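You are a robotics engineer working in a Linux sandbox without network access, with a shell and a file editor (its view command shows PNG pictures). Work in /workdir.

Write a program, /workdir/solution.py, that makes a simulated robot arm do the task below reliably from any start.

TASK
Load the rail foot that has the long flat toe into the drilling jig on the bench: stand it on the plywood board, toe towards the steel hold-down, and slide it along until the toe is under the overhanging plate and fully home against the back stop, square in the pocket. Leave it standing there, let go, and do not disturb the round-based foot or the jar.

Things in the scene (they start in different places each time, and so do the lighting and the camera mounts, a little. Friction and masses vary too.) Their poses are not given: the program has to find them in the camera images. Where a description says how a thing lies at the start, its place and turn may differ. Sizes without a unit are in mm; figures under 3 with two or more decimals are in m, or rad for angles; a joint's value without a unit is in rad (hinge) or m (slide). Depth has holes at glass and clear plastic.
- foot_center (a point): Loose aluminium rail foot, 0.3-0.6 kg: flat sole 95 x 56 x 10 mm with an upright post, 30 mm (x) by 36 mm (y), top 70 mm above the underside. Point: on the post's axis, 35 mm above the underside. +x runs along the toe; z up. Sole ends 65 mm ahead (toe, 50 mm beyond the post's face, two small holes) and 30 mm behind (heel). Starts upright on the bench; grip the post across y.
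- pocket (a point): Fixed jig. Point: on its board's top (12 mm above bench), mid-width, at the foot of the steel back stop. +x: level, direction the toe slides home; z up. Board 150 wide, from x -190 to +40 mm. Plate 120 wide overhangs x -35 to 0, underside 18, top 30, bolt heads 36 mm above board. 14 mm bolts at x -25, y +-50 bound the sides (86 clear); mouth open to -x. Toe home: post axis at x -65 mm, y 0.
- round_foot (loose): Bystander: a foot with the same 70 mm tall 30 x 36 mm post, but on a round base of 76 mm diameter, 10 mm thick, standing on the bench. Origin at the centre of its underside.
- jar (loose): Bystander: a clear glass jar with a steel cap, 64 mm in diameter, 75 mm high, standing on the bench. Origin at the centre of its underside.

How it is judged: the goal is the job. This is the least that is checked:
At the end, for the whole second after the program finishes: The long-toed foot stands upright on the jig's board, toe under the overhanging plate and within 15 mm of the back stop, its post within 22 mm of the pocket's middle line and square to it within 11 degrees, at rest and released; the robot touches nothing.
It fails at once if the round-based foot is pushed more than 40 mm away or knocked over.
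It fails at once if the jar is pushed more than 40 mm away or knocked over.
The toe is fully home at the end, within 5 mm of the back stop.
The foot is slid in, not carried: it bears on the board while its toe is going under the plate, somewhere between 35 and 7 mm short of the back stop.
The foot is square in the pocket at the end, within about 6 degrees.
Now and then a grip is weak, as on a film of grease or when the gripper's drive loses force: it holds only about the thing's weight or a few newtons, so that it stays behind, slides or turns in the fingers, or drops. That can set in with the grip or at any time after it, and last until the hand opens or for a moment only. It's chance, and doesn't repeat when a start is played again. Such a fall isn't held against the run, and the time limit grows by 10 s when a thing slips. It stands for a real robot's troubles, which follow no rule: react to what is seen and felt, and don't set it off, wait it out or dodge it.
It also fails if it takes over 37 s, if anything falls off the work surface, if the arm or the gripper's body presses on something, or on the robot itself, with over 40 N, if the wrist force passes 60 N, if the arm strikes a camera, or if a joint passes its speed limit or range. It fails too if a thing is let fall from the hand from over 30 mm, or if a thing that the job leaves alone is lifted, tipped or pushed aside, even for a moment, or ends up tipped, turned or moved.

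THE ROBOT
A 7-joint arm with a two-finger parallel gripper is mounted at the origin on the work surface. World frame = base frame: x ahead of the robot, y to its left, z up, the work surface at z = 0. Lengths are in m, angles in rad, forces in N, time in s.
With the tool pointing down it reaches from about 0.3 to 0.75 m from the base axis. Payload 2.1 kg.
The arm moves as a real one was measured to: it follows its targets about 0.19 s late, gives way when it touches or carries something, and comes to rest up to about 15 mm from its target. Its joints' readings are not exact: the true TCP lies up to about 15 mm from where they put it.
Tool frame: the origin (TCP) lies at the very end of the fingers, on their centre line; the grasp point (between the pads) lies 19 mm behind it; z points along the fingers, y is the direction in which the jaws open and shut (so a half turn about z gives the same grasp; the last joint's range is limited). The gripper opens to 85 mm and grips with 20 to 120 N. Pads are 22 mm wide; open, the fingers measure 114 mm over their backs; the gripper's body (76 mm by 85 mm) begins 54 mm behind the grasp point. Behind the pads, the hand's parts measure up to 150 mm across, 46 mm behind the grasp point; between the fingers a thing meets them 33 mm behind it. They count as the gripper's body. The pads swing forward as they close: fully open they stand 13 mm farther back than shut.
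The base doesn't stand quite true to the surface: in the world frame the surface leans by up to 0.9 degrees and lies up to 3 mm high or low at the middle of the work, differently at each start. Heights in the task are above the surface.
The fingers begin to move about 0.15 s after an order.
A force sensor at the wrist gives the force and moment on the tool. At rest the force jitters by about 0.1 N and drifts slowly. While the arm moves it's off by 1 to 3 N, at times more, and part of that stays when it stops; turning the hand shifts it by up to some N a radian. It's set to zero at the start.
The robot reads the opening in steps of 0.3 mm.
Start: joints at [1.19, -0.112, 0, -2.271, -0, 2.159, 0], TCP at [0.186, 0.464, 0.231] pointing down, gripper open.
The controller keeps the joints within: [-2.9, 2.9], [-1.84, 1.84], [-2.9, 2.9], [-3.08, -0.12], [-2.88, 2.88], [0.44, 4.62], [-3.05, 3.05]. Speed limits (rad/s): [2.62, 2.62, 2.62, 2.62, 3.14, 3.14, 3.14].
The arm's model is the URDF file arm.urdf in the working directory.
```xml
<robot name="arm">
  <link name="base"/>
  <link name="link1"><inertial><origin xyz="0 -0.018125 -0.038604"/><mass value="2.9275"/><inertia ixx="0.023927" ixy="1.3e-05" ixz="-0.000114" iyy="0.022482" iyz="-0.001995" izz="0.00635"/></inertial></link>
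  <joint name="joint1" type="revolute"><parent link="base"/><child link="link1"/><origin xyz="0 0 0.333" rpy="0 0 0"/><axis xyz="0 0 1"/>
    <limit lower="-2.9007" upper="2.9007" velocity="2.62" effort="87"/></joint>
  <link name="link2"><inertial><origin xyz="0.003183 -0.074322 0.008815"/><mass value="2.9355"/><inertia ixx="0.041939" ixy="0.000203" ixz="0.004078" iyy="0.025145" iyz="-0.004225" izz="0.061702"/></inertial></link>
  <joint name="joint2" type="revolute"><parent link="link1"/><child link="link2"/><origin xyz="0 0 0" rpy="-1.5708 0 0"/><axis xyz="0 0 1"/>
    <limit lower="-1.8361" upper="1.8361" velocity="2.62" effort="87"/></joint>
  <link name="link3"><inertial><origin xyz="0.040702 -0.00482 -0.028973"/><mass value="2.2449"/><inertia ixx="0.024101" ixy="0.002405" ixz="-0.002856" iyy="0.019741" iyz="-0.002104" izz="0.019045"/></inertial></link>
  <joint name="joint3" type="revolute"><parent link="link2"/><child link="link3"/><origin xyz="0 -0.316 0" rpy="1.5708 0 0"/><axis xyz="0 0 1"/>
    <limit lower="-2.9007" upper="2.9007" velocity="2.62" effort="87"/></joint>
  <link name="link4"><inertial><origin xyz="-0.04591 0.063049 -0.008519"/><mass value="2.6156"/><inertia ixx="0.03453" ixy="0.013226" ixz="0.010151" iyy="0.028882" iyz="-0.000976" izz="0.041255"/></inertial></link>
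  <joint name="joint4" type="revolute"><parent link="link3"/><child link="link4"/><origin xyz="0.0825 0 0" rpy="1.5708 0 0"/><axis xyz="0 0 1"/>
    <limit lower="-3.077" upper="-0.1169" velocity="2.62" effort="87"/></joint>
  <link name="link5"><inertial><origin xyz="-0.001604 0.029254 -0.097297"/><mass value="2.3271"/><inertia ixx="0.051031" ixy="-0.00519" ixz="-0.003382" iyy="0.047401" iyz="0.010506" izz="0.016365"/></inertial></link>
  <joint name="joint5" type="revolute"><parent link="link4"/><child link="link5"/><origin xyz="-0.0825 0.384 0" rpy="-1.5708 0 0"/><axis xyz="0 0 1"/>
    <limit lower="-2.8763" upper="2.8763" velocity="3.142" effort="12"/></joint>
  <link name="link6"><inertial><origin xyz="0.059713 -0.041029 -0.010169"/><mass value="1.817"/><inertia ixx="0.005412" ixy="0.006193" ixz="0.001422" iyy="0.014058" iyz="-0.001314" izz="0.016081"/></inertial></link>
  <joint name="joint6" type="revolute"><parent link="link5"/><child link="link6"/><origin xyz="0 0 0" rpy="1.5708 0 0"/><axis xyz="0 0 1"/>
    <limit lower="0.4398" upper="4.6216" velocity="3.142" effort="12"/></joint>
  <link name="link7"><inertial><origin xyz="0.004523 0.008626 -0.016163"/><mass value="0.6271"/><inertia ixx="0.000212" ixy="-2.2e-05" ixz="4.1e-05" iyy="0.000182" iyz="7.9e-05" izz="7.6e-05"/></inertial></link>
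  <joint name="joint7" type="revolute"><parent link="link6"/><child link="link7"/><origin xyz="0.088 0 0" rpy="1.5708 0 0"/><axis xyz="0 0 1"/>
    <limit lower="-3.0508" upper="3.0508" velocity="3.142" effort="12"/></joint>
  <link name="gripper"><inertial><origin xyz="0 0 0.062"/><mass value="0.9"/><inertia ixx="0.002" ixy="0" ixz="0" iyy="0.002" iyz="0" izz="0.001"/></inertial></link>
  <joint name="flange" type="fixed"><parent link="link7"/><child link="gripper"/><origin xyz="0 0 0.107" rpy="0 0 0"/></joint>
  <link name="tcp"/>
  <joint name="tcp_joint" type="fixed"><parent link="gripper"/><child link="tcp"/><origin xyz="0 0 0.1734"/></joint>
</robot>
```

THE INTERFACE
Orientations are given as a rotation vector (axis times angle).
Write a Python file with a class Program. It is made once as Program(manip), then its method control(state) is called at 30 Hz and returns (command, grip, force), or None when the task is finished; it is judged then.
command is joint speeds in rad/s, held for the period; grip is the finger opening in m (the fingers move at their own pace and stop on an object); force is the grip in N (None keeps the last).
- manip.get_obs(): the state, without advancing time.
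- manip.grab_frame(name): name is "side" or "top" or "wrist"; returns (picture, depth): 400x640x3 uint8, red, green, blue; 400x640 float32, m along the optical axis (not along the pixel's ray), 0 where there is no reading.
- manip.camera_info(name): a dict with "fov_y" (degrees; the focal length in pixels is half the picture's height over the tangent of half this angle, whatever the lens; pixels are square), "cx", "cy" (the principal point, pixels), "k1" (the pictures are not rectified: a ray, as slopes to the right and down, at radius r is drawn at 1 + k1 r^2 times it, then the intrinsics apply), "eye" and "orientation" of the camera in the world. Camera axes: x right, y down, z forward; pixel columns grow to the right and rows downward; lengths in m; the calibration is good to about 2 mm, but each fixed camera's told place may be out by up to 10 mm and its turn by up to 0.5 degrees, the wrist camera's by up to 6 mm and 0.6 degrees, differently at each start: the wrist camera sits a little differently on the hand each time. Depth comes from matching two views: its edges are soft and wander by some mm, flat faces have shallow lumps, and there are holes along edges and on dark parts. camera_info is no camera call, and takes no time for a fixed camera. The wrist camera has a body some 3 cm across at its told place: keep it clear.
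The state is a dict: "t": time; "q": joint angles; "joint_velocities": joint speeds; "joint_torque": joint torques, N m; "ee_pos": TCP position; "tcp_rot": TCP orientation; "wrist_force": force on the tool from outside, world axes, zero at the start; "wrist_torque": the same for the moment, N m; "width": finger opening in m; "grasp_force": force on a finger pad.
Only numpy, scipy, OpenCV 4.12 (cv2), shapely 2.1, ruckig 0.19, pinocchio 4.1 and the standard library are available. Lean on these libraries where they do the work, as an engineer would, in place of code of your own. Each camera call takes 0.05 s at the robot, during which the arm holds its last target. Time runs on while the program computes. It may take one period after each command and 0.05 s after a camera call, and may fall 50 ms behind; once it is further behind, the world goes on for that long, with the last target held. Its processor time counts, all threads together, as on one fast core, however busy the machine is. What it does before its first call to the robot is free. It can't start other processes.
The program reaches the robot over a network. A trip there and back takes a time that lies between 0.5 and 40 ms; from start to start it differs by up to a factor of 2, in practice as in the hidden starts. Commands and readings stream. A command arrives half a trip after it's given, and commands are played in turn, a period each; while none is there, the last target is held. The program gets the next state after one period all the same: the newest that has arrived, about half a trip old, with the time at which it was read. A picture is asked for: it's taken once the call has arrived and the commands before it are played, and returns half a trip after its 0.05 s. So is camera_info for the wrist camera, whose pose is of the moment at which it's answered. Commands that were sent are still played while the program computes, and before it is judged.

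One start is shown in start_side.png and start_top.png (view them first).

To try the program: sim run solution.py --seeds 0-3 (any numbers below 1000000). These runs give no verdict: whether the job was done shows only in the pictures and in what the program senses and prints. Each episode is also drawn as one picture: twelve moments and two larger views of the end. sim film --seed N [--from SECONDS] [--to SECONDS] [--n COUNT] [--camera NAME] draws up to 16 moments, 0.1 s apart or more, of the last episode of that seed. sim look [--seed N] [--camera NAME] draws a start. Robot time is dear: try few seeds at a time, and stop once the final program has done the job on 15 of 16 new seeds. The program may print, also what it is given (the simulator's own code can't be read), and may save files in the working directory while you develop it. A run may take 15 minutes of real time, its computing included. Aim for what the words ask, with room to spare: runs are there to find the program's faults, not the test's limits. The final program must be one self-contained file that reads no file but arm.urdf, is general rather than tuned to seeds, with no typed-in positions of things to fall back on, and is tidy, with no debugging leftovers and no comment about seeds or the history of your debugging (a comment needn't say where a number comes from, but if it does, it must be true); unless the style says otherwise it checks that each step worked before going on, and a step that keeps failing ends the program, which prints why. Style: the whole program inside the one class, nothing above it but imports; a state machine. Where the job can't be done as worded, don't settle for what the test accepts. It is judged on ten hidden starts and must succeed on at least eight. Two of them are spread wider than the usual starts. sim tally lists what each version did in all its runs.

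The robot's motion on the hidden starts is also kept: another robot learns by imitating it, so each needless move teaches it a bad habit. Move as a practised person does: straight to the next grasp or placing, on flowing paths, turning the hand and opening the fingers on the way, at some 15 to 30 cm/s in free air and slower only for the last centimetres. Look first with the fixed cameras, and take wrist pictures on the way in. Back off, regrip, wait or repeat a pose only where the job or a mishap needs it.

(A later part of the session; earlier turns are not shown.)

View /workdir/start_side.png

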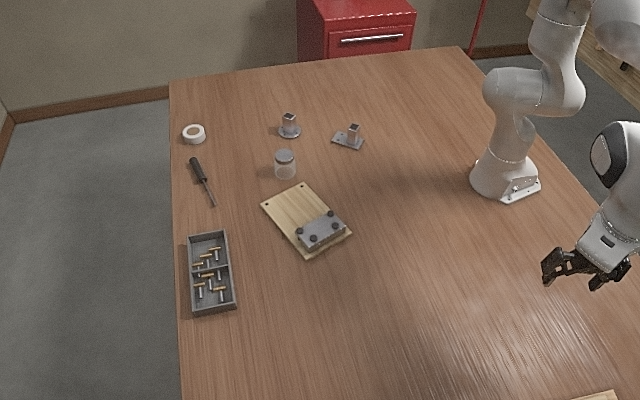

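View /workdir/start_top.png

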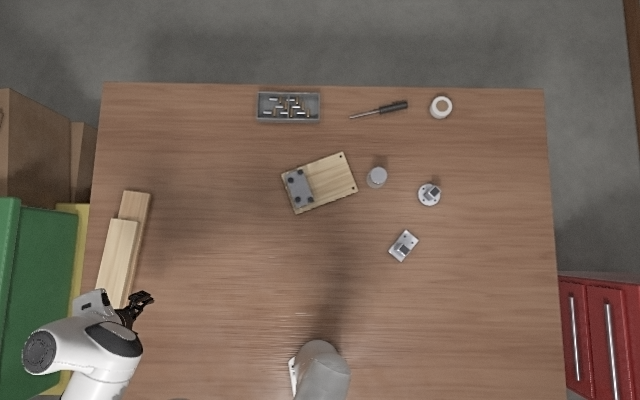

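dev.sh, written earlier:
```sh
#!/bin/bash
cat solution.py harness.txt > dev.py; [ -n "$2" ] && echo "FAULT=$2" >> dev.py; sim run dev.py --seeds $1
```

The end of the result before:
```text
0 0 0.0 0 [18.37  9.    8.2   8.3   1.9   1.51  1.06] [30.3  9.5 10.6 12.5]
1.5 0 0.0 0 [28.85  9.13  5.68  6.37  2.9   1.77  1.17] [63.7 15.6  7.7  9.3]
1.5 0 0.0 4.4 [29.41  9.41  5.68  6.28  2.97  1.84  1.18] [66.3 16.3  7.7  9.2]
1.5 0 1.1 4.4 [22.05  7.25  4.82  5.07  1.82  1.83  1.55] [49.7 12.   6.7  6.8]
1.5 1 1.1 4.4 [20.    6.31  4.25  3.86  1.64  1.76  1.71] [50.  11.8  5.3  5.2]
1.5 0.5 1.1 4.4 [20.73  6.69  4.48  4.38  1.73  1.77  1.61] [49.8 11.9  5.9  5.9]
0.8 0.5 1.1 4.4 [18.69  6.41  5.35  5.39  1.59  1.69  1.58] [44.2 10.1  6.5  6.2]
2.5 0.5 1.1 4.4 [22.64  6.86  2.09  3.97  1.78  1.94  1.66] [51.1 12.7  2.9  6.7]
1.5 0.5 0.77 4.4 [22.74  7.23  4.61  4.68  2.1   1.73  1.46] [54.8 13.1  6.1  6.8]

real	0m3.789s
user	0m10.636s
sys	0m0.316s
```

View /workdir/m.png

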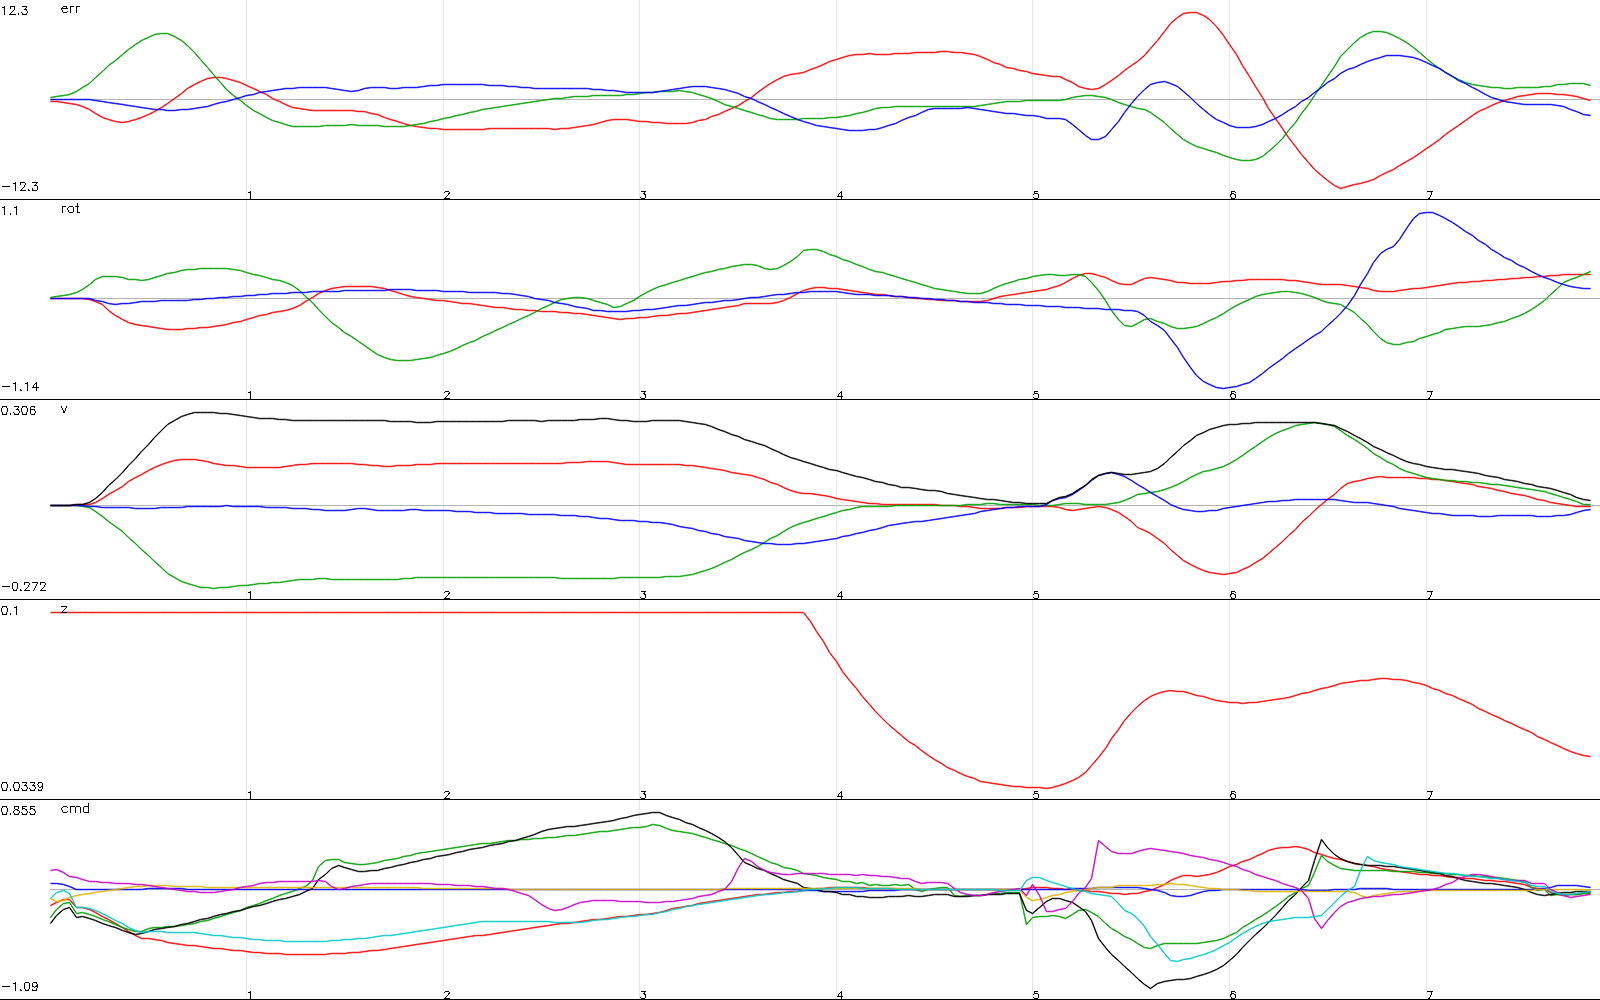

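```bash
cd /workdir; python - <<'E'
s=open('solution.py').read()
s=s.replace('''        self.lead += 0.35 * (np.linalg.solve(stiffness, torque) - self.lead)
''','''        damping = np.diag(self.JOINT_DAMPING) + jacobian.T @ (self.HAND_DAMPING[:, None] * jacobian)
        torque += (damping - self.LAG * stiffness) @ self.q_speed   # so that all joints lag alike
        self.lead += self.SM * (np.linalg.solve(stiffness, torque) - self.lead)
''').replace('''    FRICTION = np''','''    JOINT_DAMPING = np.array([6.0, 6.8, 5.0, 5.0, 3.0, 2.1, 1.1])
    HAND_DAMPING = np.array([34.0, 34.0, 34.0, 2.4, 2.4, 2.4])
    SM = 0.35
    FRICTION = np''')
open('solution.py','w').write(s)
s=open('tune.py').read()
s=s[:s.index("if __name__")]+'''if __name__=='__main__':
  cases=[(4,.07,1,4.5),(0,.1,1.3,6),(6,.06,.7,3),(10,.08,1,5)]
  with Pool(4) as pool:
    for par in eval(sys.argv[1]):
        R=np.array(pool.map(run,[(par,*c,False) for c in cases])); print(par,R.mean(0).round(2),R[:,0].round(1),R.max(0)[:4].round(1))
  run((par,*cases[int(sys.argv[2])],True))
'''
open('tune.py','w').write(s)
E
python tune.py "[dict(INTEGRAL_GAIN=g,SM=sm,LAG=l,DELAY=d) for g in (1.5,2.5) for sm in (.35,.6) for l,d in ((.11,.08),(.11,.11),(.14,.11))]" 2
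```

View /workdir/m.png

```text
{'INTEGRAL_GAIN': 1.5, 'SM': 0.35, 'LAG': 0.11, 'DELAY': 0.08} [12.4   3.91  2.45  2.29  1.14  1.65  1.74] [ 6.8  6.5 32.2  4.2] [32.2  7.2  5.4  3.4]
{'INTEGRAL_GAIN': 1.5, 'SM': 0.35, 'LAG': 0.11, 'DELAY': 0.11} [9.09 2.86 3.48 2.64 0.84 1.57 1.71] [ 4.5  4.3 24.   3.6] [24.   5.3  4.5  3.8]
{'INTEGRAL_GAIN': 1.5, 'SM': 0.35, 'LAG': 0.14, 'DELAY': 0.11} [8.9  2.79 3.94 3.45 0.76 1.44 1.64] [ 4.8  5.3 21.5  4.1] [21.5  5.1  5.2  4.7]
{'INTEGRAL_GAIN': 1.5, 'SM': 0.6, 'LAG': 0.11, 'DELAY': 0.08} [11.88  3.66  2.28  2.26  1.03  1.53  2.29] [ 6.1  6.5 31.   4. ] [31.   7.1  5.2  3.6]
{'INTEGRAL_GAIN': 1.5, 'SM': 0.6, 'LAG': 0.11, 'DELAY': 0.11} [8.86 2.74 3.52 2.87 0.73 1.49 2.26] [ 4.6  4.8 22.4  3.7] [22.4  5.2  4.8  4. ]
{'INTEGRAL_GAIN': 1.5, 'SM': 0.6, 'LAG': 0.14, 'DELAY': 0.11} [8.83 2.84 4.29 3.78 0.68 1.42 2.2 ] [ 5.1  6.5 19.4  4.3] [19.4  5.   5.5  5. ]
{'INTEGRAL_GAIN': 2.5, 'SM': 0.35, 'LAG': 0.11, 'DELAY': 0.08} [12.7   3.94  1.81  1.99  1.18  1.71  1.77] [ 7.4  8.3 30.1  4.9] [30.1  7.3  2.8  2.3]
{'INTEGRAL_GAIN': 2.5, 'SM': 0.35, 'LAG': 0.11, 'DELAY': 0.11} [9.48 2.88 2.31 2.43 0.82 1.58 1.72] [ 5.2  6.2 21.6  5. ] [21.6  5.   2.7  3.6]
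{'INTEGRAL_GAIN': 2.5, 'SM': 0.35, 'LAG': 0.14, 'DELAY': 0.11} [8.59 2.71 2.8  3.21 0.77 1.43 1.64] [ 3.7  6.1 19.5  5. ] [19.5  4.7  3.5  4.6]
{'INTEGRAL_GAIN': 2.5, 'SM': 0.6, 'LAG': 0.11, 'DELAY': 0.08} [12.22  3.75  1.9   1.83  1.14  1.6   2.32] [ 7.2  8.1 29.8  3.8] [29.8  7.4  3.3  2.5]
{'INTEGRAL_GAIN': 2.5, 'SM': 0.6, 'LAG': 0.11, 'DELAY': 0.11} [8.82 2.75 2.49 2.5  0.79 1.48 2.27] [ 3.6  5.9 20.7  5.1] [20.7  5.1  3.1  3.8]
{'INTEGRAL_GAIN': 2.5, 'SM': 0.6, 'LAG': 0.14, 'DELAY': 0.11} [8.59 2.82 3.23 3.45 0.81 1.42 2.21] [ 4.   7.1 18.2  5.1] [18.2  4.8  3.9  4.8]
```

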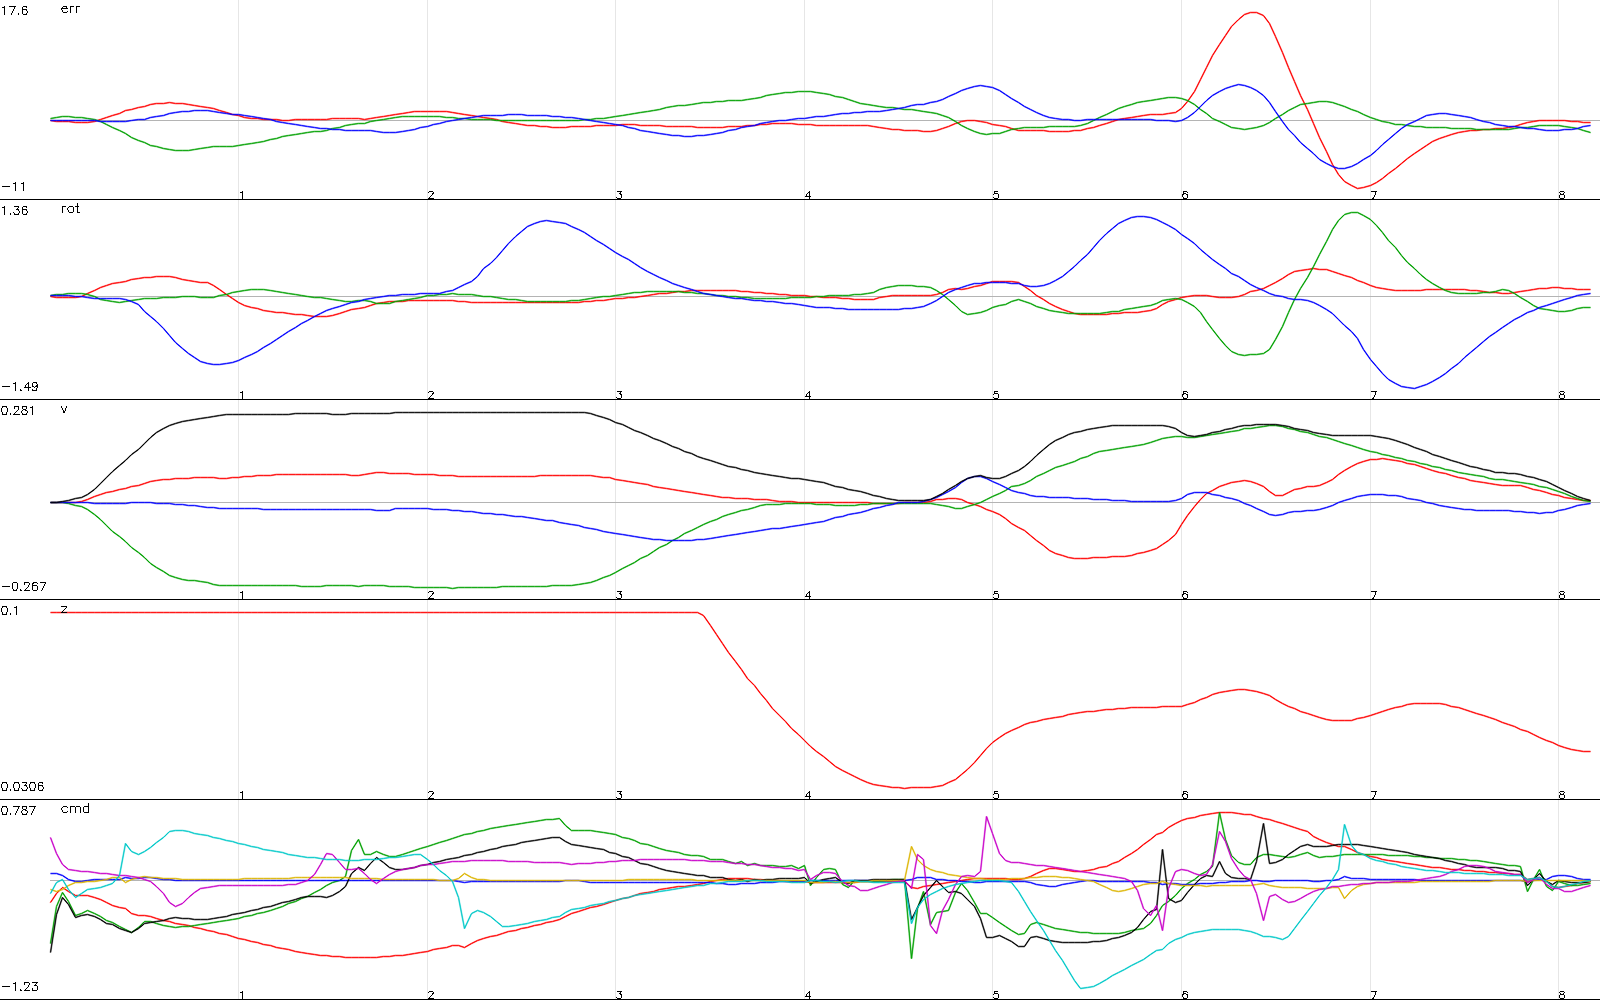

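```bash
cd /workdir; python - <<'E'
s=open('solution.py').read()
def rep(a,b,n=1):
    global s
    assert s.count(a)>=1,a
    s=s.replace(a,b)
rep("    SM = 0.35\n","");rep("self.SM","0.35");rep("    INERTIA_SHARE = 1.0\n","");rep(" * self.INERTIA_SHARE","")
rep("DELAY, LAG = 0.08, 0.11","DELAY, LAG = 0.10, 0.11");rep("INTEGRAL_GAIN = 1.5","INTEGRAL_GAIN = 2.2")
rep("""                    [0.000, 0.030, -0.060, 0.060, -1.0, 0.042]])""","""                    [0.000, 0.030, -0.060, 0.060, -1.0, 0.042],
                    [-0.034, -0.016, 0.041, 0.059, 0.000, 0.048],
                    [0.005, 0.025, 0.025, 0.045, 0.030, 0.048]])""")
rep("in the thing's own frame.","in the thing's own frame, mirrored in y.")
rep("""        columns = np.ascontiguousarray(points.T)
""","""        columns = np.array([points[:, 0], np.abs(points[:, 1]), points[:, 2]])
""")
rep("union of boxes.","union of boxes and its mirror image in y.")
rep("    CLEARANCE = 0.032\n","    CLEARANCE = 0.032\n    REACH = 0.34, 0.76\n    FOOT_WEIGHT = 4.4\n")
rep("""        worst = 0.0
""","""        radii = np.hypot(places[:, 0], places[:, 1])
        worst = max(0.0, min(self.REACH[0], radii[0], radii[-1]) - radii.min(),
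                    radii.max() - max(self.REACH[1], radii[0], radii[-1]))
""")
rep("By how much the sole comes nearer to an obstacle than it should along a path of the hand.","By how much a path of the hand leaves its reach, or brings the sole too near an obstacle.")
rep("""            for first, second in itertools.product(swerves, swerves):""","""            for early, first, second in itertools.product((0.3, 0.05), swerves, swerves):""")
rep("top + 0.3 * (entry - top)","top + early * (entry - top)")
# carry
a=s.index("        lift_off = self.hand"); b=s.index("    def set_down")
s=s[:a]+'''        self.load = self.FOOT_WEIGHT
        lift_off = self.hand.translation[2]
        last_picture, hanging = -np.inf, []
        for left in self.follow(path, lambda: self.in_jig(self.SET_DOWN_X) * self.grasp):
            if not self.holding():
                return self.mishap("the foot fell out of the fingers", "search")
            self.foot = self.hand * self.grasp.inverse()
            if self.jolt() > 12:
                self.slacken()
                return self.mishap("the foot ran into something", "put_down")
            if hanging or self.hand.translation[2] > lift_off + 0.006:
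                hanging = hanging[-14:] + [self.force(1)[2]]
                uneasy = self.grip_weak() or self.force(2)[2] > np.median(hanging) + 3
                if self.obs["t"] - last_picture > (0.15 if uneasy else 0.55):
                    last_picture = self.obs["t"]
                    hand, points = self.wrist_view()
                    self.sight_jig(points, closely=left < 0.15)
                    if self.slipped(hand, points) and not (hopping and self.above_obstacle()):
                        return self.mishap("the foot moved in the fingers", "put_down")
            yield
        if not hanging:
            return self.mishap("the foot did not come off the bench", "put_down")
        self.bearing_force = np.median(hanging) + self.BOARD_LOAD
        return "set_down"

'''+s[b:]
rep('''        self.mode = "bearing"
        for _ in range(45):''','''        self.mode, self.load = "bearing", 0.0
        for _ in range(45):''')
rep("""            if self.obs["t"] - last_picture > 0.5:
""","""            if self.obs["t"] - last_picture > (0.15 if self.grip_weak() else 0.6):
""")
a=s.index("        yield from self.stop()\n        self.grip_force"); b=s.index("    def regrip")
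s=s[:a]+'''        hanging = self.force(3)[2]
        below = self.jig.actInv(self.ref.translation) * [1, 1, 0]
        over_board = self.distance(self.JIG[1:2], below[None])[0] < 0.02
        start = np.append(self.ref.translation[:2], min(self.ref.translation[2], self.hand.translation[2]))
        end = self.jig.act(below + (self.GRASP_HEIGHT + self.BOARD_TOP * over_board) * self.UP)
        path = self.timed(*self.curve([start, end]), speed=0.1, arrival=0.04)
        self.load = 0.0
        for left in itertools.chain(self.follow(path), itertools.repeat(0.0, 10)):
            if not self.holding():
                return self.mishap("the foot fell out of the fingers", "search")
            self.foot = self.hand * self.grasp.inverse()
            if left < 0.002:
                self.grip_force = self.LIGHT_GRIP_FORCE
            if self.force(3)[2] > hanging + 14:
                break
            yield
        return "regrip"

'''+s[b:]
rep("holding it lightly so that it settles flat","easing the grip at the end so that it settles flat")
rep('''    def miss(self):''','''    def grip_weak(self):
        return self.obs["grasp_force"] < 0.7 * self.grip_force

    def miss(self):''')
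rep("""        return np.linalg.norm(change[:3]) > 0.005 or np.linalg.norm(change[3:]) > 0.07""",
"""        moved = max(np.linalg.norm(change[:3]), 0.08 * np.linalg.norm(change[3:]))
        return moved > (0.003 if self.grip_weak() else 0.005)""")
rep('''        self.lead, self.q_speed = np.zeros(7), np.zeros(7)
        self.mode = "slack"''','''        self.lead, self.q_speed = np.zeros(7), np.zeros(7)
        self.mode, self.load = "slack", 0.0''')
rep("""        start = self.ref.translation
        lookout""","""        start = self.ref.translation
        lookout""")
open('solution.py','w').write(s)
E
python off.py | cut -c1-190; cat > replay.py <<'E'
import pickle,sys,numpy as np,pinocchio as pin,glob
from solution import Program
f=lambda T:'(%.1f %.1f %.1f | r%.1f p%.1f y%.1f)'%(*T.translation*1000,*np.degrees(pin.rpy.matrixToRpy(T.rotation)))
for fn in sorted(glob.glob('data/r*.pkl')):
  log,pics=pickle.load(open(fn,'rb'))
  for t,st,hand,pts,foot,jig,grasp in pics:
    if st!='check': continue
    p=Program(None); p.foot,p.jig,p.grasp=map(pin.SE3,(foot,jig,grasp)); p.anchored=True; pts=pts.astype(float)
    print(fn,'%.1f'%t,round(grasp[0,0]),'before',f(p.jig.actInv(p.foot)),end=' ')
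    for _ in range(2):
      p.sight_jig(pts,True); r=p.sight_foot(pts); print(r,f(p.jig.actInv(p.foot)),end=' ')
    print()
E
python replay.py
```

View /workdir/m.png

```text
s00 reach 67ms (439.7 -12.4 -1.5 | -103.1) (548.3 282.7 -3.1 | 121.9) 8 [ -82.6   13.6 -143.1] side -1.0 turn 0.15 -2.36 plan 5ms 3.0s False 0.000 SIDE False
s01 reach 57ms (549.4 -105.4 4.8 | 163.8) (639.0 159.2 6.2 | 51.5) 7 [ -83.4   19.7 -143.1] side -1.0 turn -1.47 -1.96 plan 4ms 2.5s False 0.000 SIDE (538.5 -105.9 -6.8 | 165.4)
s02 reach 55ms (649.2 -70.9 8.7 | 145.2) (517.1 295.4 12.3 | 58.2) 9 [ -85.2   18.3 -143.1] side 1.0 turn 1.34 -1.52 plan 4ms 2.7s False 0.000 SIDE (654.3 -68.3 -7.5 | 151.0)
s03 reach 60ms (565.5 -37.8 -8.0 | -110.4) (672.2 209.1 -5.5 | 74.1) 8 [ -76.3   19.1 -143.1] side -1.0 turn 0.02 -3.06 plan 4ms 3.2s False 0.000 SIDE False
s04 reach 64ms (632.1 -323.6 4.1 | 51.8) (550.7 80.9 2.7 | 95.9) 8 [ -79.7   17.9 -143.1] side 1.0 turn -0.29 0.77 plan 50ms 2.8s False 0.000 SIDE (630.1 -310.0 7.8 | 50.1)
s05 reach 63ms (559.3 -108.2 -5.2 | -74.1) (628.1 212.3 -6.7 | 56.8) 7 [ -79.3   17.8 -143.1] side 1.0 turn -2.48 2.28 plan 4ms 2.9s False 0.000 SIDE (562.1 -110.2 -3.3 | -74.2)
s06 reach 61ms (428.4 -289.0 -4.5 | -47.9) (467.1 260.1 2.2 | 68.9) 8 [ -80.2   16.  -143.1] side 1.0 turn -2.03 2.04 plan 128ms 3.5s False 0.002 SIDE (429.6 -280.1 -1.9 | -51.3)
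s07 reach 66ms (532.1 -264.8 0.9 | 61.7) (617.1 215.7 -1.8 | 78.8) 7 [ -80.3   19.5 -143.1] side 1.0 turn -0.11 0.30 plan 8ms 2.7s False 0.000 SIDE (534.5 -257.6 2.9 | 61.3)
s08 reach 64ms (513.8 -12.5 -2.5 | -41.5) (582.7 305.3 -5.6 | 110.9) 8 [ -80.4   20.  -143.1] side 1.0 turn -1.91 2.66 plan 5ms 3.2s False 0.000 SIDE (501.6 -13.0 -14.7 | -43.9)
s09 reach 59ms (508.3 -191.5 7.1 | -10.2) (378.4 187.3 6.5 | 110.4) 8 [ -81.9   15.5 -143.1] side 1.0 turn -1.37 2.11 plan 5ms 2.9s False 0.000 SIDE (497.9 -197.2 2.4 | -11.6)
s10 reach 64ms (683.8 -172.2 -1.9 | -69.5) (632.1 142.7 1.8 | 63.2) 7 [ -83.9   14.1 -143.1] side 1.0 turn -2.40 2.32 plan 4ms 3.0s False 0.000 SIDE (684.2 -164.2 -5.4 | -71.0)
s11 reach 60ms (544.0 -338.6 -2.8 | -2.5) (551.5 143.6 -6.9 | 54.2) 8 [ -85.1   19.1 -143.1] side 1.0 turn -1.23 0.99 plan 134ms 3.5s False 0.003 SIDE (562.6 -337.4 2.3 | 0.4)
s12 reach 68ms (581.7 -58.7 2.7 | -162.6) (439.1 371.9 -1.2 | 65.4) 6 [ -78.4   17.3 -143.1] side -1.0 turn -0.89 -2.30 plan 4ms 3.2s False 0.000 SIDE (583.9 -63.9 4.0 | -163.4)
s13 reach 67ms (582.9 -148.5 2.6 | 126.0) (629.1 315.6 5.3 | 71.0) 6 [ -80.5   20.5 -143.1] side 1.0 turn 1.01 -0.96 plan 5ms 2.6s False 0.000 SIDE (566.3 -156.2 -1.8 | 129.0)
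s14 reach 66ms (634.4 -250.6 5.2 | -25.1) (633.5 130.3 2.6 | 116.4) 8 [ -82.9   19.1 -143.1] side 1.0 turn -1.63 2.47 plan 5ms 3.1s False 0.000 SIDE (644.4 -258.3 2.1 | -28.9)
s15 reach 63ms (633.6 -24.0 -1.7 | 176.3) (545.8 320.4 3.7 | 55.3) 8 [ -79.4   12.4 -143.1] side -1.0 turn -1.25 -2.11 plan 5ms 2.9s False 0.000 SIDE (627.0 -24.5 -2.9 | 178.3)
data/r515_295.pkl 11.2 1 before (-64.7 -1.0 13.8 | r0.3 p0.8 y-0.0) True (-66.1 0.9 12.2 | r0.0 p0.0 y-1.2) True (-66.8 0.7 12.3 | r0.0 p0.0 y-0.7) 
data/r547_282.pkl 11.2 -1 before (-64.1 0.1 13.4 | r-0.1 p0.2 y-0.3) True (-64.9 3.0 12.2 | r0.0 p0.0 y-0.3) True (-64.4 3.4 12.1 | r0.0 p0.0 y-0.2) 
data/r547_282.pkl 17.4 -1 before (-62.6 -0.0 12.6 | r0.1 p0.2 y0.1) True (-64.6 -1.0 12.1 | r0.0 p0.0 y-0.4) True (-65.5 -0.4 12.1 | r0.0 p0.0 y-0.6) 
data/r547_282.pkl 22.4 -1 before (-61.9 -2.6 12.7 | r-0.1 p0.3 y-0.1) True (-64.7 -1.8 12.2 | r0.0 p0.0 y-0.9) True (-65.3 -3.3 12.2 | r0.0 p0.0 y-0.3) 
data/r549_80.pkl 16.3 1 before (-64.9 0.8 13.1 | r-0.0 p0.6 y-0.1) True (-65.8 2.4 11.9 | r0.0 p0.0 y-0.3) True (-66.3 3.3 12.0 | r0.0 p0.0 y-0.4)
```

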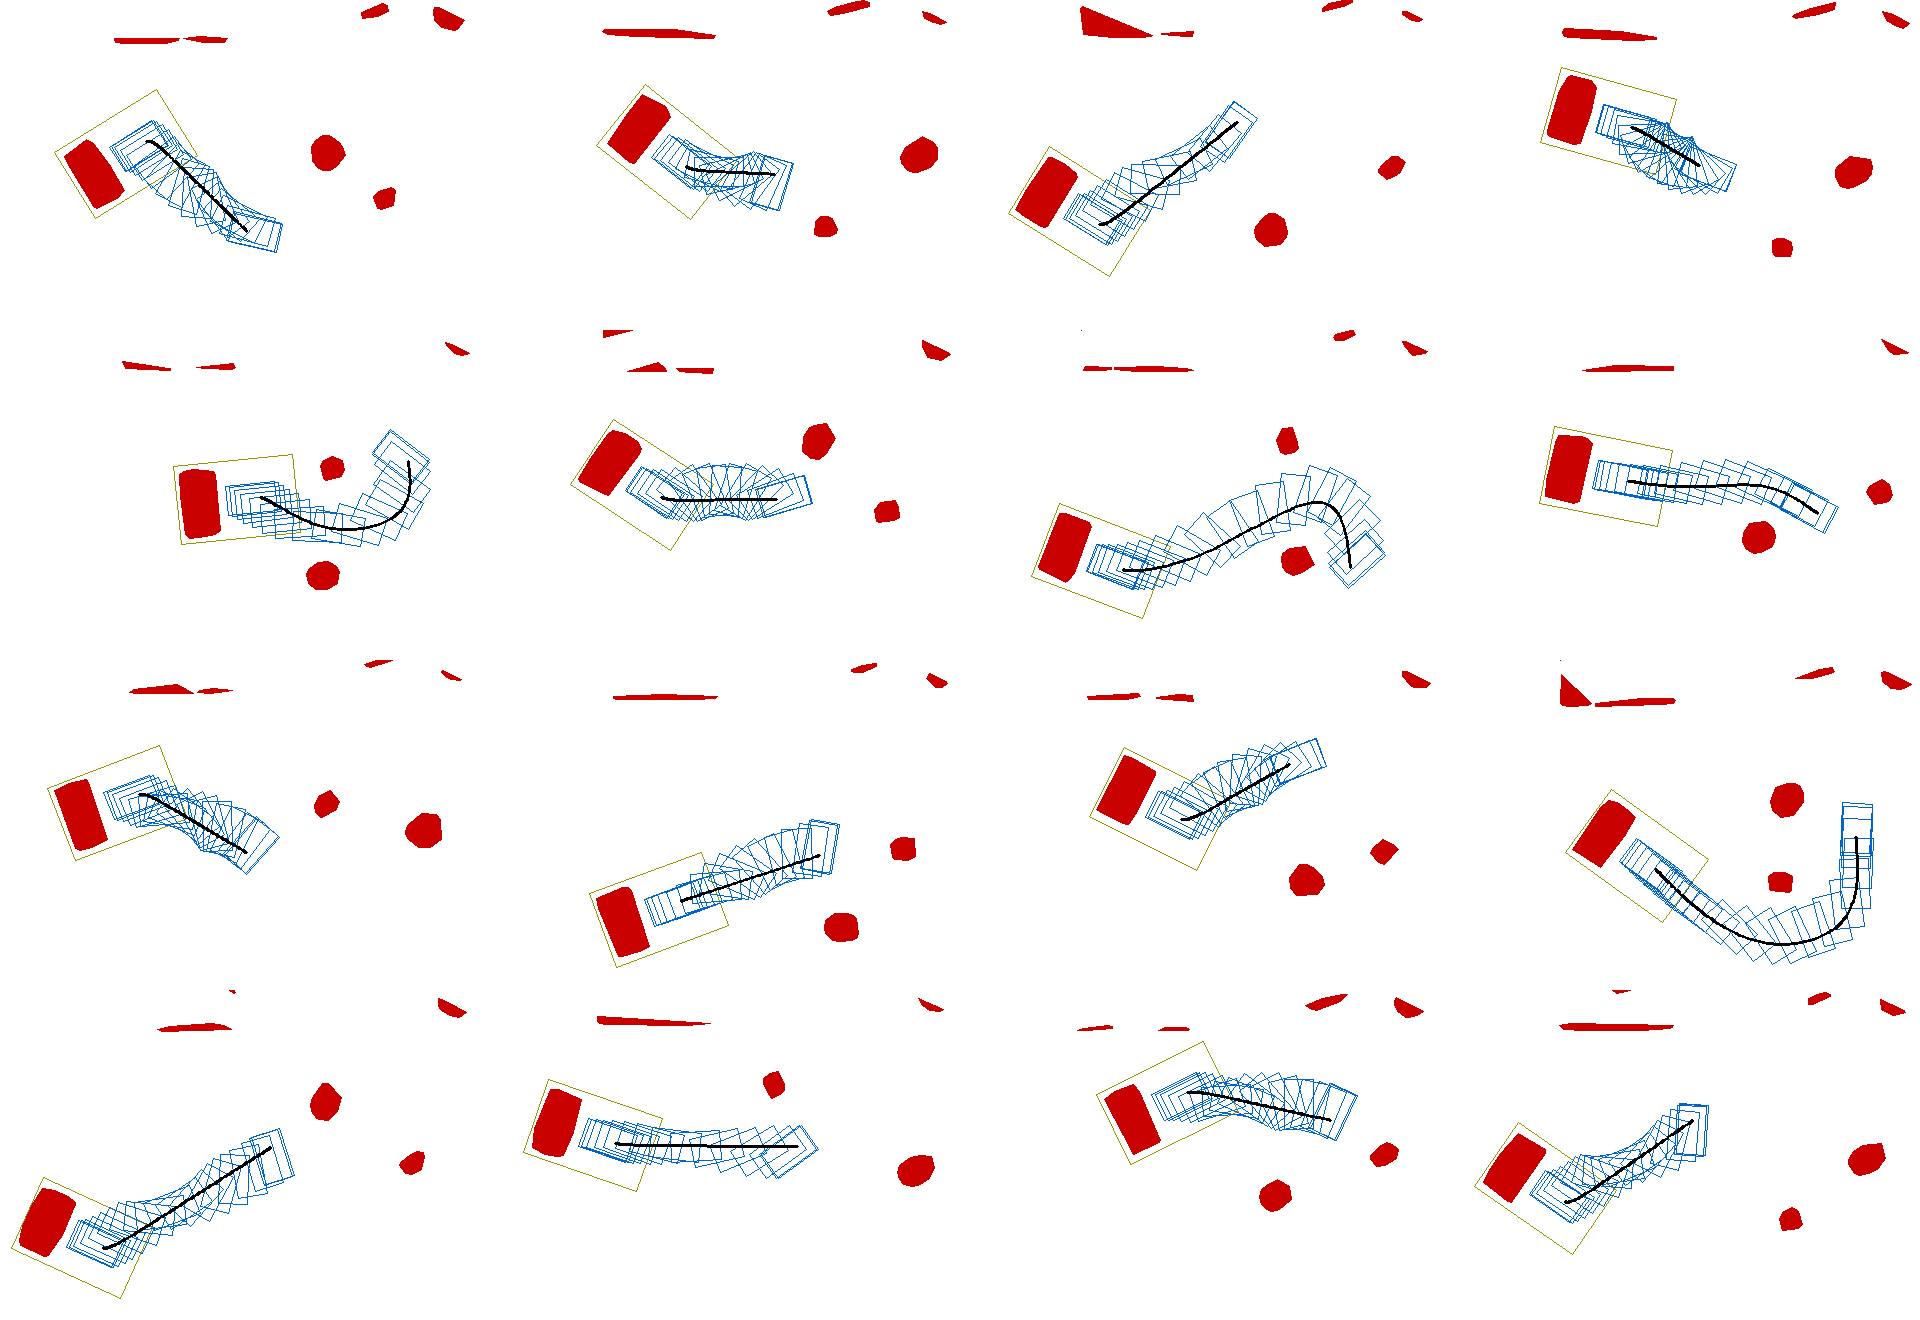

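```bash
cd /workdir; sed -i 's/(self.HOP_HEIGHT, 0.2)/(self.HOP_HEIGHT, 0.15)/; s/1500 if closely else 400/3000 if closely else 400/' solution.py; python - <<'E'
s=open('solution.py').read()
a='''        for scale in (0.01, 0.002):
            for _ in range(2):
                weights = 1 / np.sqrt(1 + (residuals(steps) / scale) ** 2)
                steps = least_squares(lambda s: weights * residuals(s), steps, x_scale=0.02, max_nfev=3).x
'''
b='''        for scale in (0.012, 0.008, 0.004, 0.002, 0.002):
            weights = 1 / np.sqrt(1 + (residuals(steps) / scale) ** 2)
            steps = least_squares(lambda s: weights * residuals(s), steps, x_scale=0.02, max_nfev=3).x
'''
assert a in s
open('solution.py','w').write(s.replace(a,b))
E
python replay.py; ./dev.sh 1-3; python an.py 549_80
```

View /workdir/m.png

```text
data/r515_295.pkl 11.2 1 before (-64.7 -1.0 13.8 | r0.3 p0.8 y-0.0) True (-66.9 1.4 12.2 | r0.0 p0.0 y-1.0) True (-66.7 1.9 12.3 | r0.0 p0.0 y-1.8) 
data/r547_282.pkl 11.2 -1 before (-64.1 0.1 13.4 | r-0.1 p0.2 y-0.3) True (-64.9 3.5 12.2 | r0.0 p0.0 y-0.5) True (-65.0 3.0 12.1 | r0.0 p0.0 y-0.2) 
data/r547_282.pkl 17.4 -1 before (-62.6 -0.0 12.6 | r0.1 p0.2 y0.1) True (-65.0 -0.6 12.1 | r0.0 p0.0 y-0.6) True (-65.0 -0.3 12.1 | r0.0 p0.0 y-0.8) 
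data/r547_282.pkl 22.4 -1 before (-61.9 -2.6 12.7 | r-0.1 p0.3 y-0.1) True (-64.9 -2.8 12.2 | r0.0 p0.0 y-0.2) True (-65.0 -2.9 12.2 | r0.0 p0.0 y-0.2) 
data/r549_80.pkl 16.3 1 before (-64.9 0.8 13.1 | r-0.0 p0.6 y-0.1) True (-66.6 2.3 11.9 | r0.0 p0.0 y-0.2) True (-66.4 1.8 11.9 | r0.0 p0.0 y-0.3) 
seed 1: ran (12.87 s, 0.13 s of it while the program computed)
  peaks (forces smoothed over 0.04 s; joint_speed as a share of its limit): {'wrist_N': 10.3, 'joint_speed': 0.48}
  printed:
    0.00 -> look
    0.00 id 548_281 (441.3 -13.2 -0.8 | r-0.9 p0.2 y-102.0) (548.4 281.8 -2.9 | r0.5 p-0.8 y121.4)
    0.00 -> reach
    2.08   foot True (457.3 -28.5 8.4 | r0.4 p-0.3 y-103.1) in jig (-195.9 245.2 0.2 | r-0.0 p-0.0 y135.4) hand (-112.5 -100.1 193.3 | r-178.6 p-0.4 y-179.4) 16ms
    2.60   foot True (453.5 -30.2 7.3 | r0.3 p-0.5 y-102.9) in jig (-195.3 249.3 0.1 | r-0.0 p-0.0 y135.7) hand (-26.0 -17.3 161.5 | r-179.3 p-1.0 y179.9) 16ms
    3.82 -> grip
    4.25   grasp (0.6 0.0 34.1 | r0.0 p-0.2 y0.0) in jig (-193.7 249.1 0.4 | r0.0 p0.3 y135.9)
    4.25 -> carry
    4.25   plan hop False side -1 turn -2.37 crowd 0.000
    4.67   grasp (0.6 -0.0 34.1 | r0.0 p-0.4 y0.0) in jig (-196.4 248.5 9.5 | r0.5 p-0.4 y135.7)
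    5.26   grasp (0.5 0.0 34.1 | r0.0 p-0.2 y0.0) in jig (-187.8 206.0 33.8 | r0.9 p-0.4 y120.6)
    5.84   jig (557.8 265.5 4.2 | r0.2 p0.7 y123.1)
    5.84   grasp (0.5 0.0 34.0 | r0.0 p-0.4 y0.0) in jig (-171.2 150.7 33.1 | r0.6 p0.4 y76.4)
    6.42   jig (558.5 264.1 4.2 | r0.3 p0.8 y123.4)
    6.42   grasp (0.5 -0.0 34.1 | r-0.0 p-0.4 y0.0) in jig (-152.8 98.4 33.0 | r0.1 p0.3 y33.8)
    6.98   jig (559.6 262.9 4.6 | r0.3 p0.8 y123.2)
    6.98   grasp (0.5 0.0 34.2 | r0.0 p-0.3 y0.0) in jig (-139.8 43.4 32.4 | r0.1 p0.2 y1.9)
    7.57   jig (560.7 262.7 5.2 | r0.3 p0.7 y123.2)
    7.57   grasp (0.5 0.0 34.2 | r0.0 p-0.2 y0.0) in jig (-123.9 4.6 18.4 | r0.2 p0.1 y0.1)
    7.65 -> set_down
    7.85 -> slide
    8.48   grasp (0.5 0.0 34.1 | r0.0 p-0.2 y0.0) in jig (-95.7 -2.7 12.6 | r-0.4 p0.3 y-0.0)
    9.10   grasp (0.6 0.0 34.1 | r0.0 p-0.1 y0.0) in jig (-66.9 -1.0 13.0 | r-0.1 p0.1 y-0.1)
    9.72   grasp (0.5 0.0 34.0 | r-0.0 p0.3 y0.0) in jig (-64.3 -0.7 13.1 | r-0.1 p-0.3 y-0.3)
    10.24   grasp (0.6 0.0 34.1 | r-0.0 p0.0 y0.0) in jig (-64.3 -0.8 13.1 | r-0.1 p0.0 y-0.3)
    10.24 -> release
    10.66 -> check
    11.46   jig (562.4 261.7 6.0 | r0.2 p0.7 y123.4)
    11.46   foot True (597.8 207.5 18.9 | r0.2 p0.8 y123.0) in jig (-64.9 0.3 12.2 | r0.0 p0.0 y-0.4) hand (1.6 0.3 114.5 | r179.8 p-0.1 y179.9) 19ms
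    11.46 -> done
    Done: the foot is home.
seed 2: ran (12.97 s, 0.12 s of it while the program computed)
  peaks (forces smoothed over 0.04 s; joint_speed as a share of its limit): {'wrist_N': 12.26, 'joint_speed': 0.54}
  printed:
    0.00 -> look
    0.00 id 514_294 (649.9 -69.7 8.8 | r-0.8 p-0.0 y150.5) (514.6 294.6 12.4 | r0.0 p-0.8 y59.1)
    0.00 -> reach
    2.64   foot True (648.4 -79.5 7.0 | r-0.2 p0.9 y148.2) in jig (-243.0 -303.2 0.0 | r-0.0 p-0.0 y89.2) hand (132.2 -49.8 200.6 | r179.4 p-1.0 y1.2) 20ms
    3.12   foot True (645.5 -80.8 5.9 | r0.0 p1.0 y148.2) in jig (-245.6 -301.4 0.1 | r-0.0 p0.0 y89.1) hand (28.9 -17.0 166.4 | r179.2 p-0.9 y0.5) 16ms
    4.38 -> grip
    4.81   grasp (0.0 -0.0 34.5 | r0.0 p0.2 y-0.0) in jig (-245.7 -300.8 0.6 | r-0.1 p-0.2 y89.3)
    4.81 -> carry
    4.81   plan hop False side 1 turn -1.56 crowd 0.000
    5.27   grasp (0.1 0.0 34.5 | r0.0 p0.0 y-0.0) in jig (-244.8 -304.4 9.2 | r-0.3 p0.7 y89.2)
    5.85   grasp (0.1 0.0 34.5 | r0.0 p0.1 y-0.0) in jig (-220.6 -243.1 30.1 | r-0.4 p0.9 y76.8)
    6.40   jig (478.9 293.4 4.9 | r-0.7 p-0.3 y72.4)
    6.40   grasp (0.1 0.0 34.5 | r0.0 p0.2 y-0.0) in jig (-217.1 -138.7 32.5 | r-0.5 p0.7 y24.0)
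    6.98   jig (511.9 292.6 6.8 | r-0.4 p-0.7 y58.9)
    6.98   grasp (0.2 -0.0 34.5 | r-0.0 p0.2 y0.0) in jig (-166.3 -59.4 33.1 | r-0.4 p0.7 y12.9)
    7.57   jig (511.1 295.3 7.6 | r-0.4 p-0.9 y59.3)
    7.57   grasp (0.3 0.0 34.5 | r0.0 p0.0 y0.0) in jig (-135.6 -9.3 25.3 | r-0.3 p0.4 y2.3)
    7.79 -> set_down
    7.92 -> slide
    8.53   grasp (0.2 0.0 34.4 | r-0.0 p0.4 y0.0) in jig (-96.7 -1.9 12.5 | r-0.2 p-0.3 y-0.0)
    9.14   grasp (0.2 0.0 34.4 | r-0.0 p0.4 y0.0) in jig (-67.7 -0.5 12.6 | r-0.1 p-0.2 y-0.0)
    9.76   grasp (0.2 -0.0 34.4 | r0.0 p0.2 y-0.0) in jig (-65.0 -0.6 13.4 | r0.2 p0.4 y-0.0)
    10.34   grasp (0.2 -0.0 34.5 | r-0.0 p0.1 y0.0) in jig (-64.8 -0.6 13.5 | r0.2 p0.5 y-0.0)
    10.34 -> release
    10.77 -> check
    11.57   jig (513.2 294.5 7.7 | r-0.5 p-0.9 y59.0)
    11.57   foot True (477.8 237.9 18.9 | r-0.5 p-0.9 y57.7) in jig (-66.6 1.1 12.2 | r0.0 p0.0 y-1.3) hand (4.0 -0.9 116.8 | r-179.7 p0.6 y1.6) 16ms
    11.57 -> done
    Done: the foot is home.
seed 3: ran (15.96 s, 0.26 s of it while the program computed)
  peaks (forces smoothed over 0.04 s; joint_speed as a share of its limit): {'wrist_N': 17.85, 'joint_speed': 0.35}
  printed:
    0.00 -> look
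    0.00 id 550_80 (630.1 -323.1 3.9 | r-0.6 p-0.5 y48.0) (550.6 80.5 2.5 | r-0.8 p0.1 y95.2)
    0.00 -> reach
    3.33   foot True (636.0 -321.5 11.3 | r-1.7 p-0.5 y46.1) in jig (-409.2 -42.5 0.0 | r0.0 p0.0 y-49.2) hand (37.9 138.7 191.7 | r-178.8 p0.1 y2.0) 22ms
    3.85   foot True (632.9 -323.2 9.6 | r-1.8 p-0.3 y47.6) in jig (-410.5 -39.1 -0.2 | r0.0 p0.0 y-47.7) hand (12.8 25.9 159.7 | r-179.4 p-0.3 y-0.9) 12ms
    5.07 -> grip
    5.50   grasp (-0.6 0.0 34.0 | r-0.0 p-0.1 y0.0) in jig (-408.3 -39.4 -0.1 | r0.0 p-0.1 y-47.9)
    5.50 -> carry
    5.50   plan hop False side 1 turn 0.84 crowd 0.000
    5.97   grasp (-1.8 0.0 42.6 | r-0.0 p0.8 y0.0) in jig (-412.2 -39.7 0.3 | r-0.5 p0.1 y-47.2)
    6.0 s, carry: the foot moved in the fingers
    5.97 -> put_down
    6.33 -> regrip
    6.69   foot True (633.5 -324.9 18.6 | r-1.8 p-0.3 y48.0) in jig (-412.4 -39.8 9.4 | r0.0 p0.0 y-47.2) hand (-4.2 0.5 43.0 | r179.1 p1.3 y-0.1) 19ms
    7.15 -> grip
    7.58   grasp (-0.3 -0.0 42.2 | r0.0 p0.4 y0.0) in jig (-412.6 -40.2 0.3 | r-0.3 p-0.1 y-47.3)
    7.58 -> carry
    7.58   plan hop False side 1 turn 0.82 crowd 0.000
    8.06   grasp (-0.3 0.0 42.2 | r0.0 p0.4 y0.0) in jig (-412.1 -41.7 6.8 | r-0.5 p0.1 y-47.1)
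    8.62   grasp (-0.3 0.0 42.2 | r0.0 p0.3 y-0.0) in jig (-412.1 12.5 33.5 | r-1.0 p1.1 y-44.6)
    9.17   grasp (-0.4 -0.0 42.1 | r0.0 p0.4 y0.0) in jig (-320.4 73.9 35.2 | r-0.3 p1.1 y-24.6)
    9.75   jig (551.1 80.8 5.9 | r-1.7 p0.5 y95.9)
    9.75   grasp (-0.4 -0.0 42.0 | r0.0 p0.6 y-0.0) in jig (-207.9 52.4 34.2 | r0.2 p0.6 y-3.6)
    10.31   jig (552.5 81.3 6.5 | r-1.8 p0.5 y96.0)
    10.31   grasp (-0.4 -0.0 42.1 | r-0.0 p0.4 y-0.0) in jig (-151.1 18.6 29.1 | r0.2 p0.5 y-0.3)
    10.76 -> set_down
    10.93 -> slide
    11.56   grasp (-0.4 -0.0 42.1 | r0.0 p0.6 y-0.0) in jig (-94.3 -2.9 12.1 | r-0.2 p-0.2 y-0.1)
    12.18   grasp (-0.4 -0.0 42.1 | r0.0 p0.3 y0.0) in jig (-66.9 -2.9 12.3 | r-0.1 p0.0 y-0.2)
    12.80   grasp (-0.4 -0.0 42.1 | r0.0 p0.3 y0.0) in jig (-64.6 -2.8 12.4 | r-0.2 p0.1 y-0.1)
    13.32   grasp (-0.3 -0.0 42.1 | r0.0 p0.1 y0.0) in jig (-64.5 -2.8 12.6 | r-0.2 p0.3 y-0.1)
    13.32 -> release
    13.74 -> check
    14.54   jig (554.3 80.5 7.1 | r-1.9 p0.4 y95.7)
    14.54   foot True (561.6 15.5 19.6 | r-1.9 p0.3 y94.8) in jig (-65.4 -1.2 11.9 | r0.0 p0.0 y-0.9) hand (1.5 -2.8 122.5 | r-179.9 p0.6 y1.1) 16ms
    14.54 -> done
    Done: the foot is home.
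seed 1 drawn, picture: /workdir/pics/film_24_1.png
seed 2 drawn, picture: /workdir/pics/film_24_2.png
seed 3 drawn, picture: /workdir/pics/film_24_3.png
3 run
```

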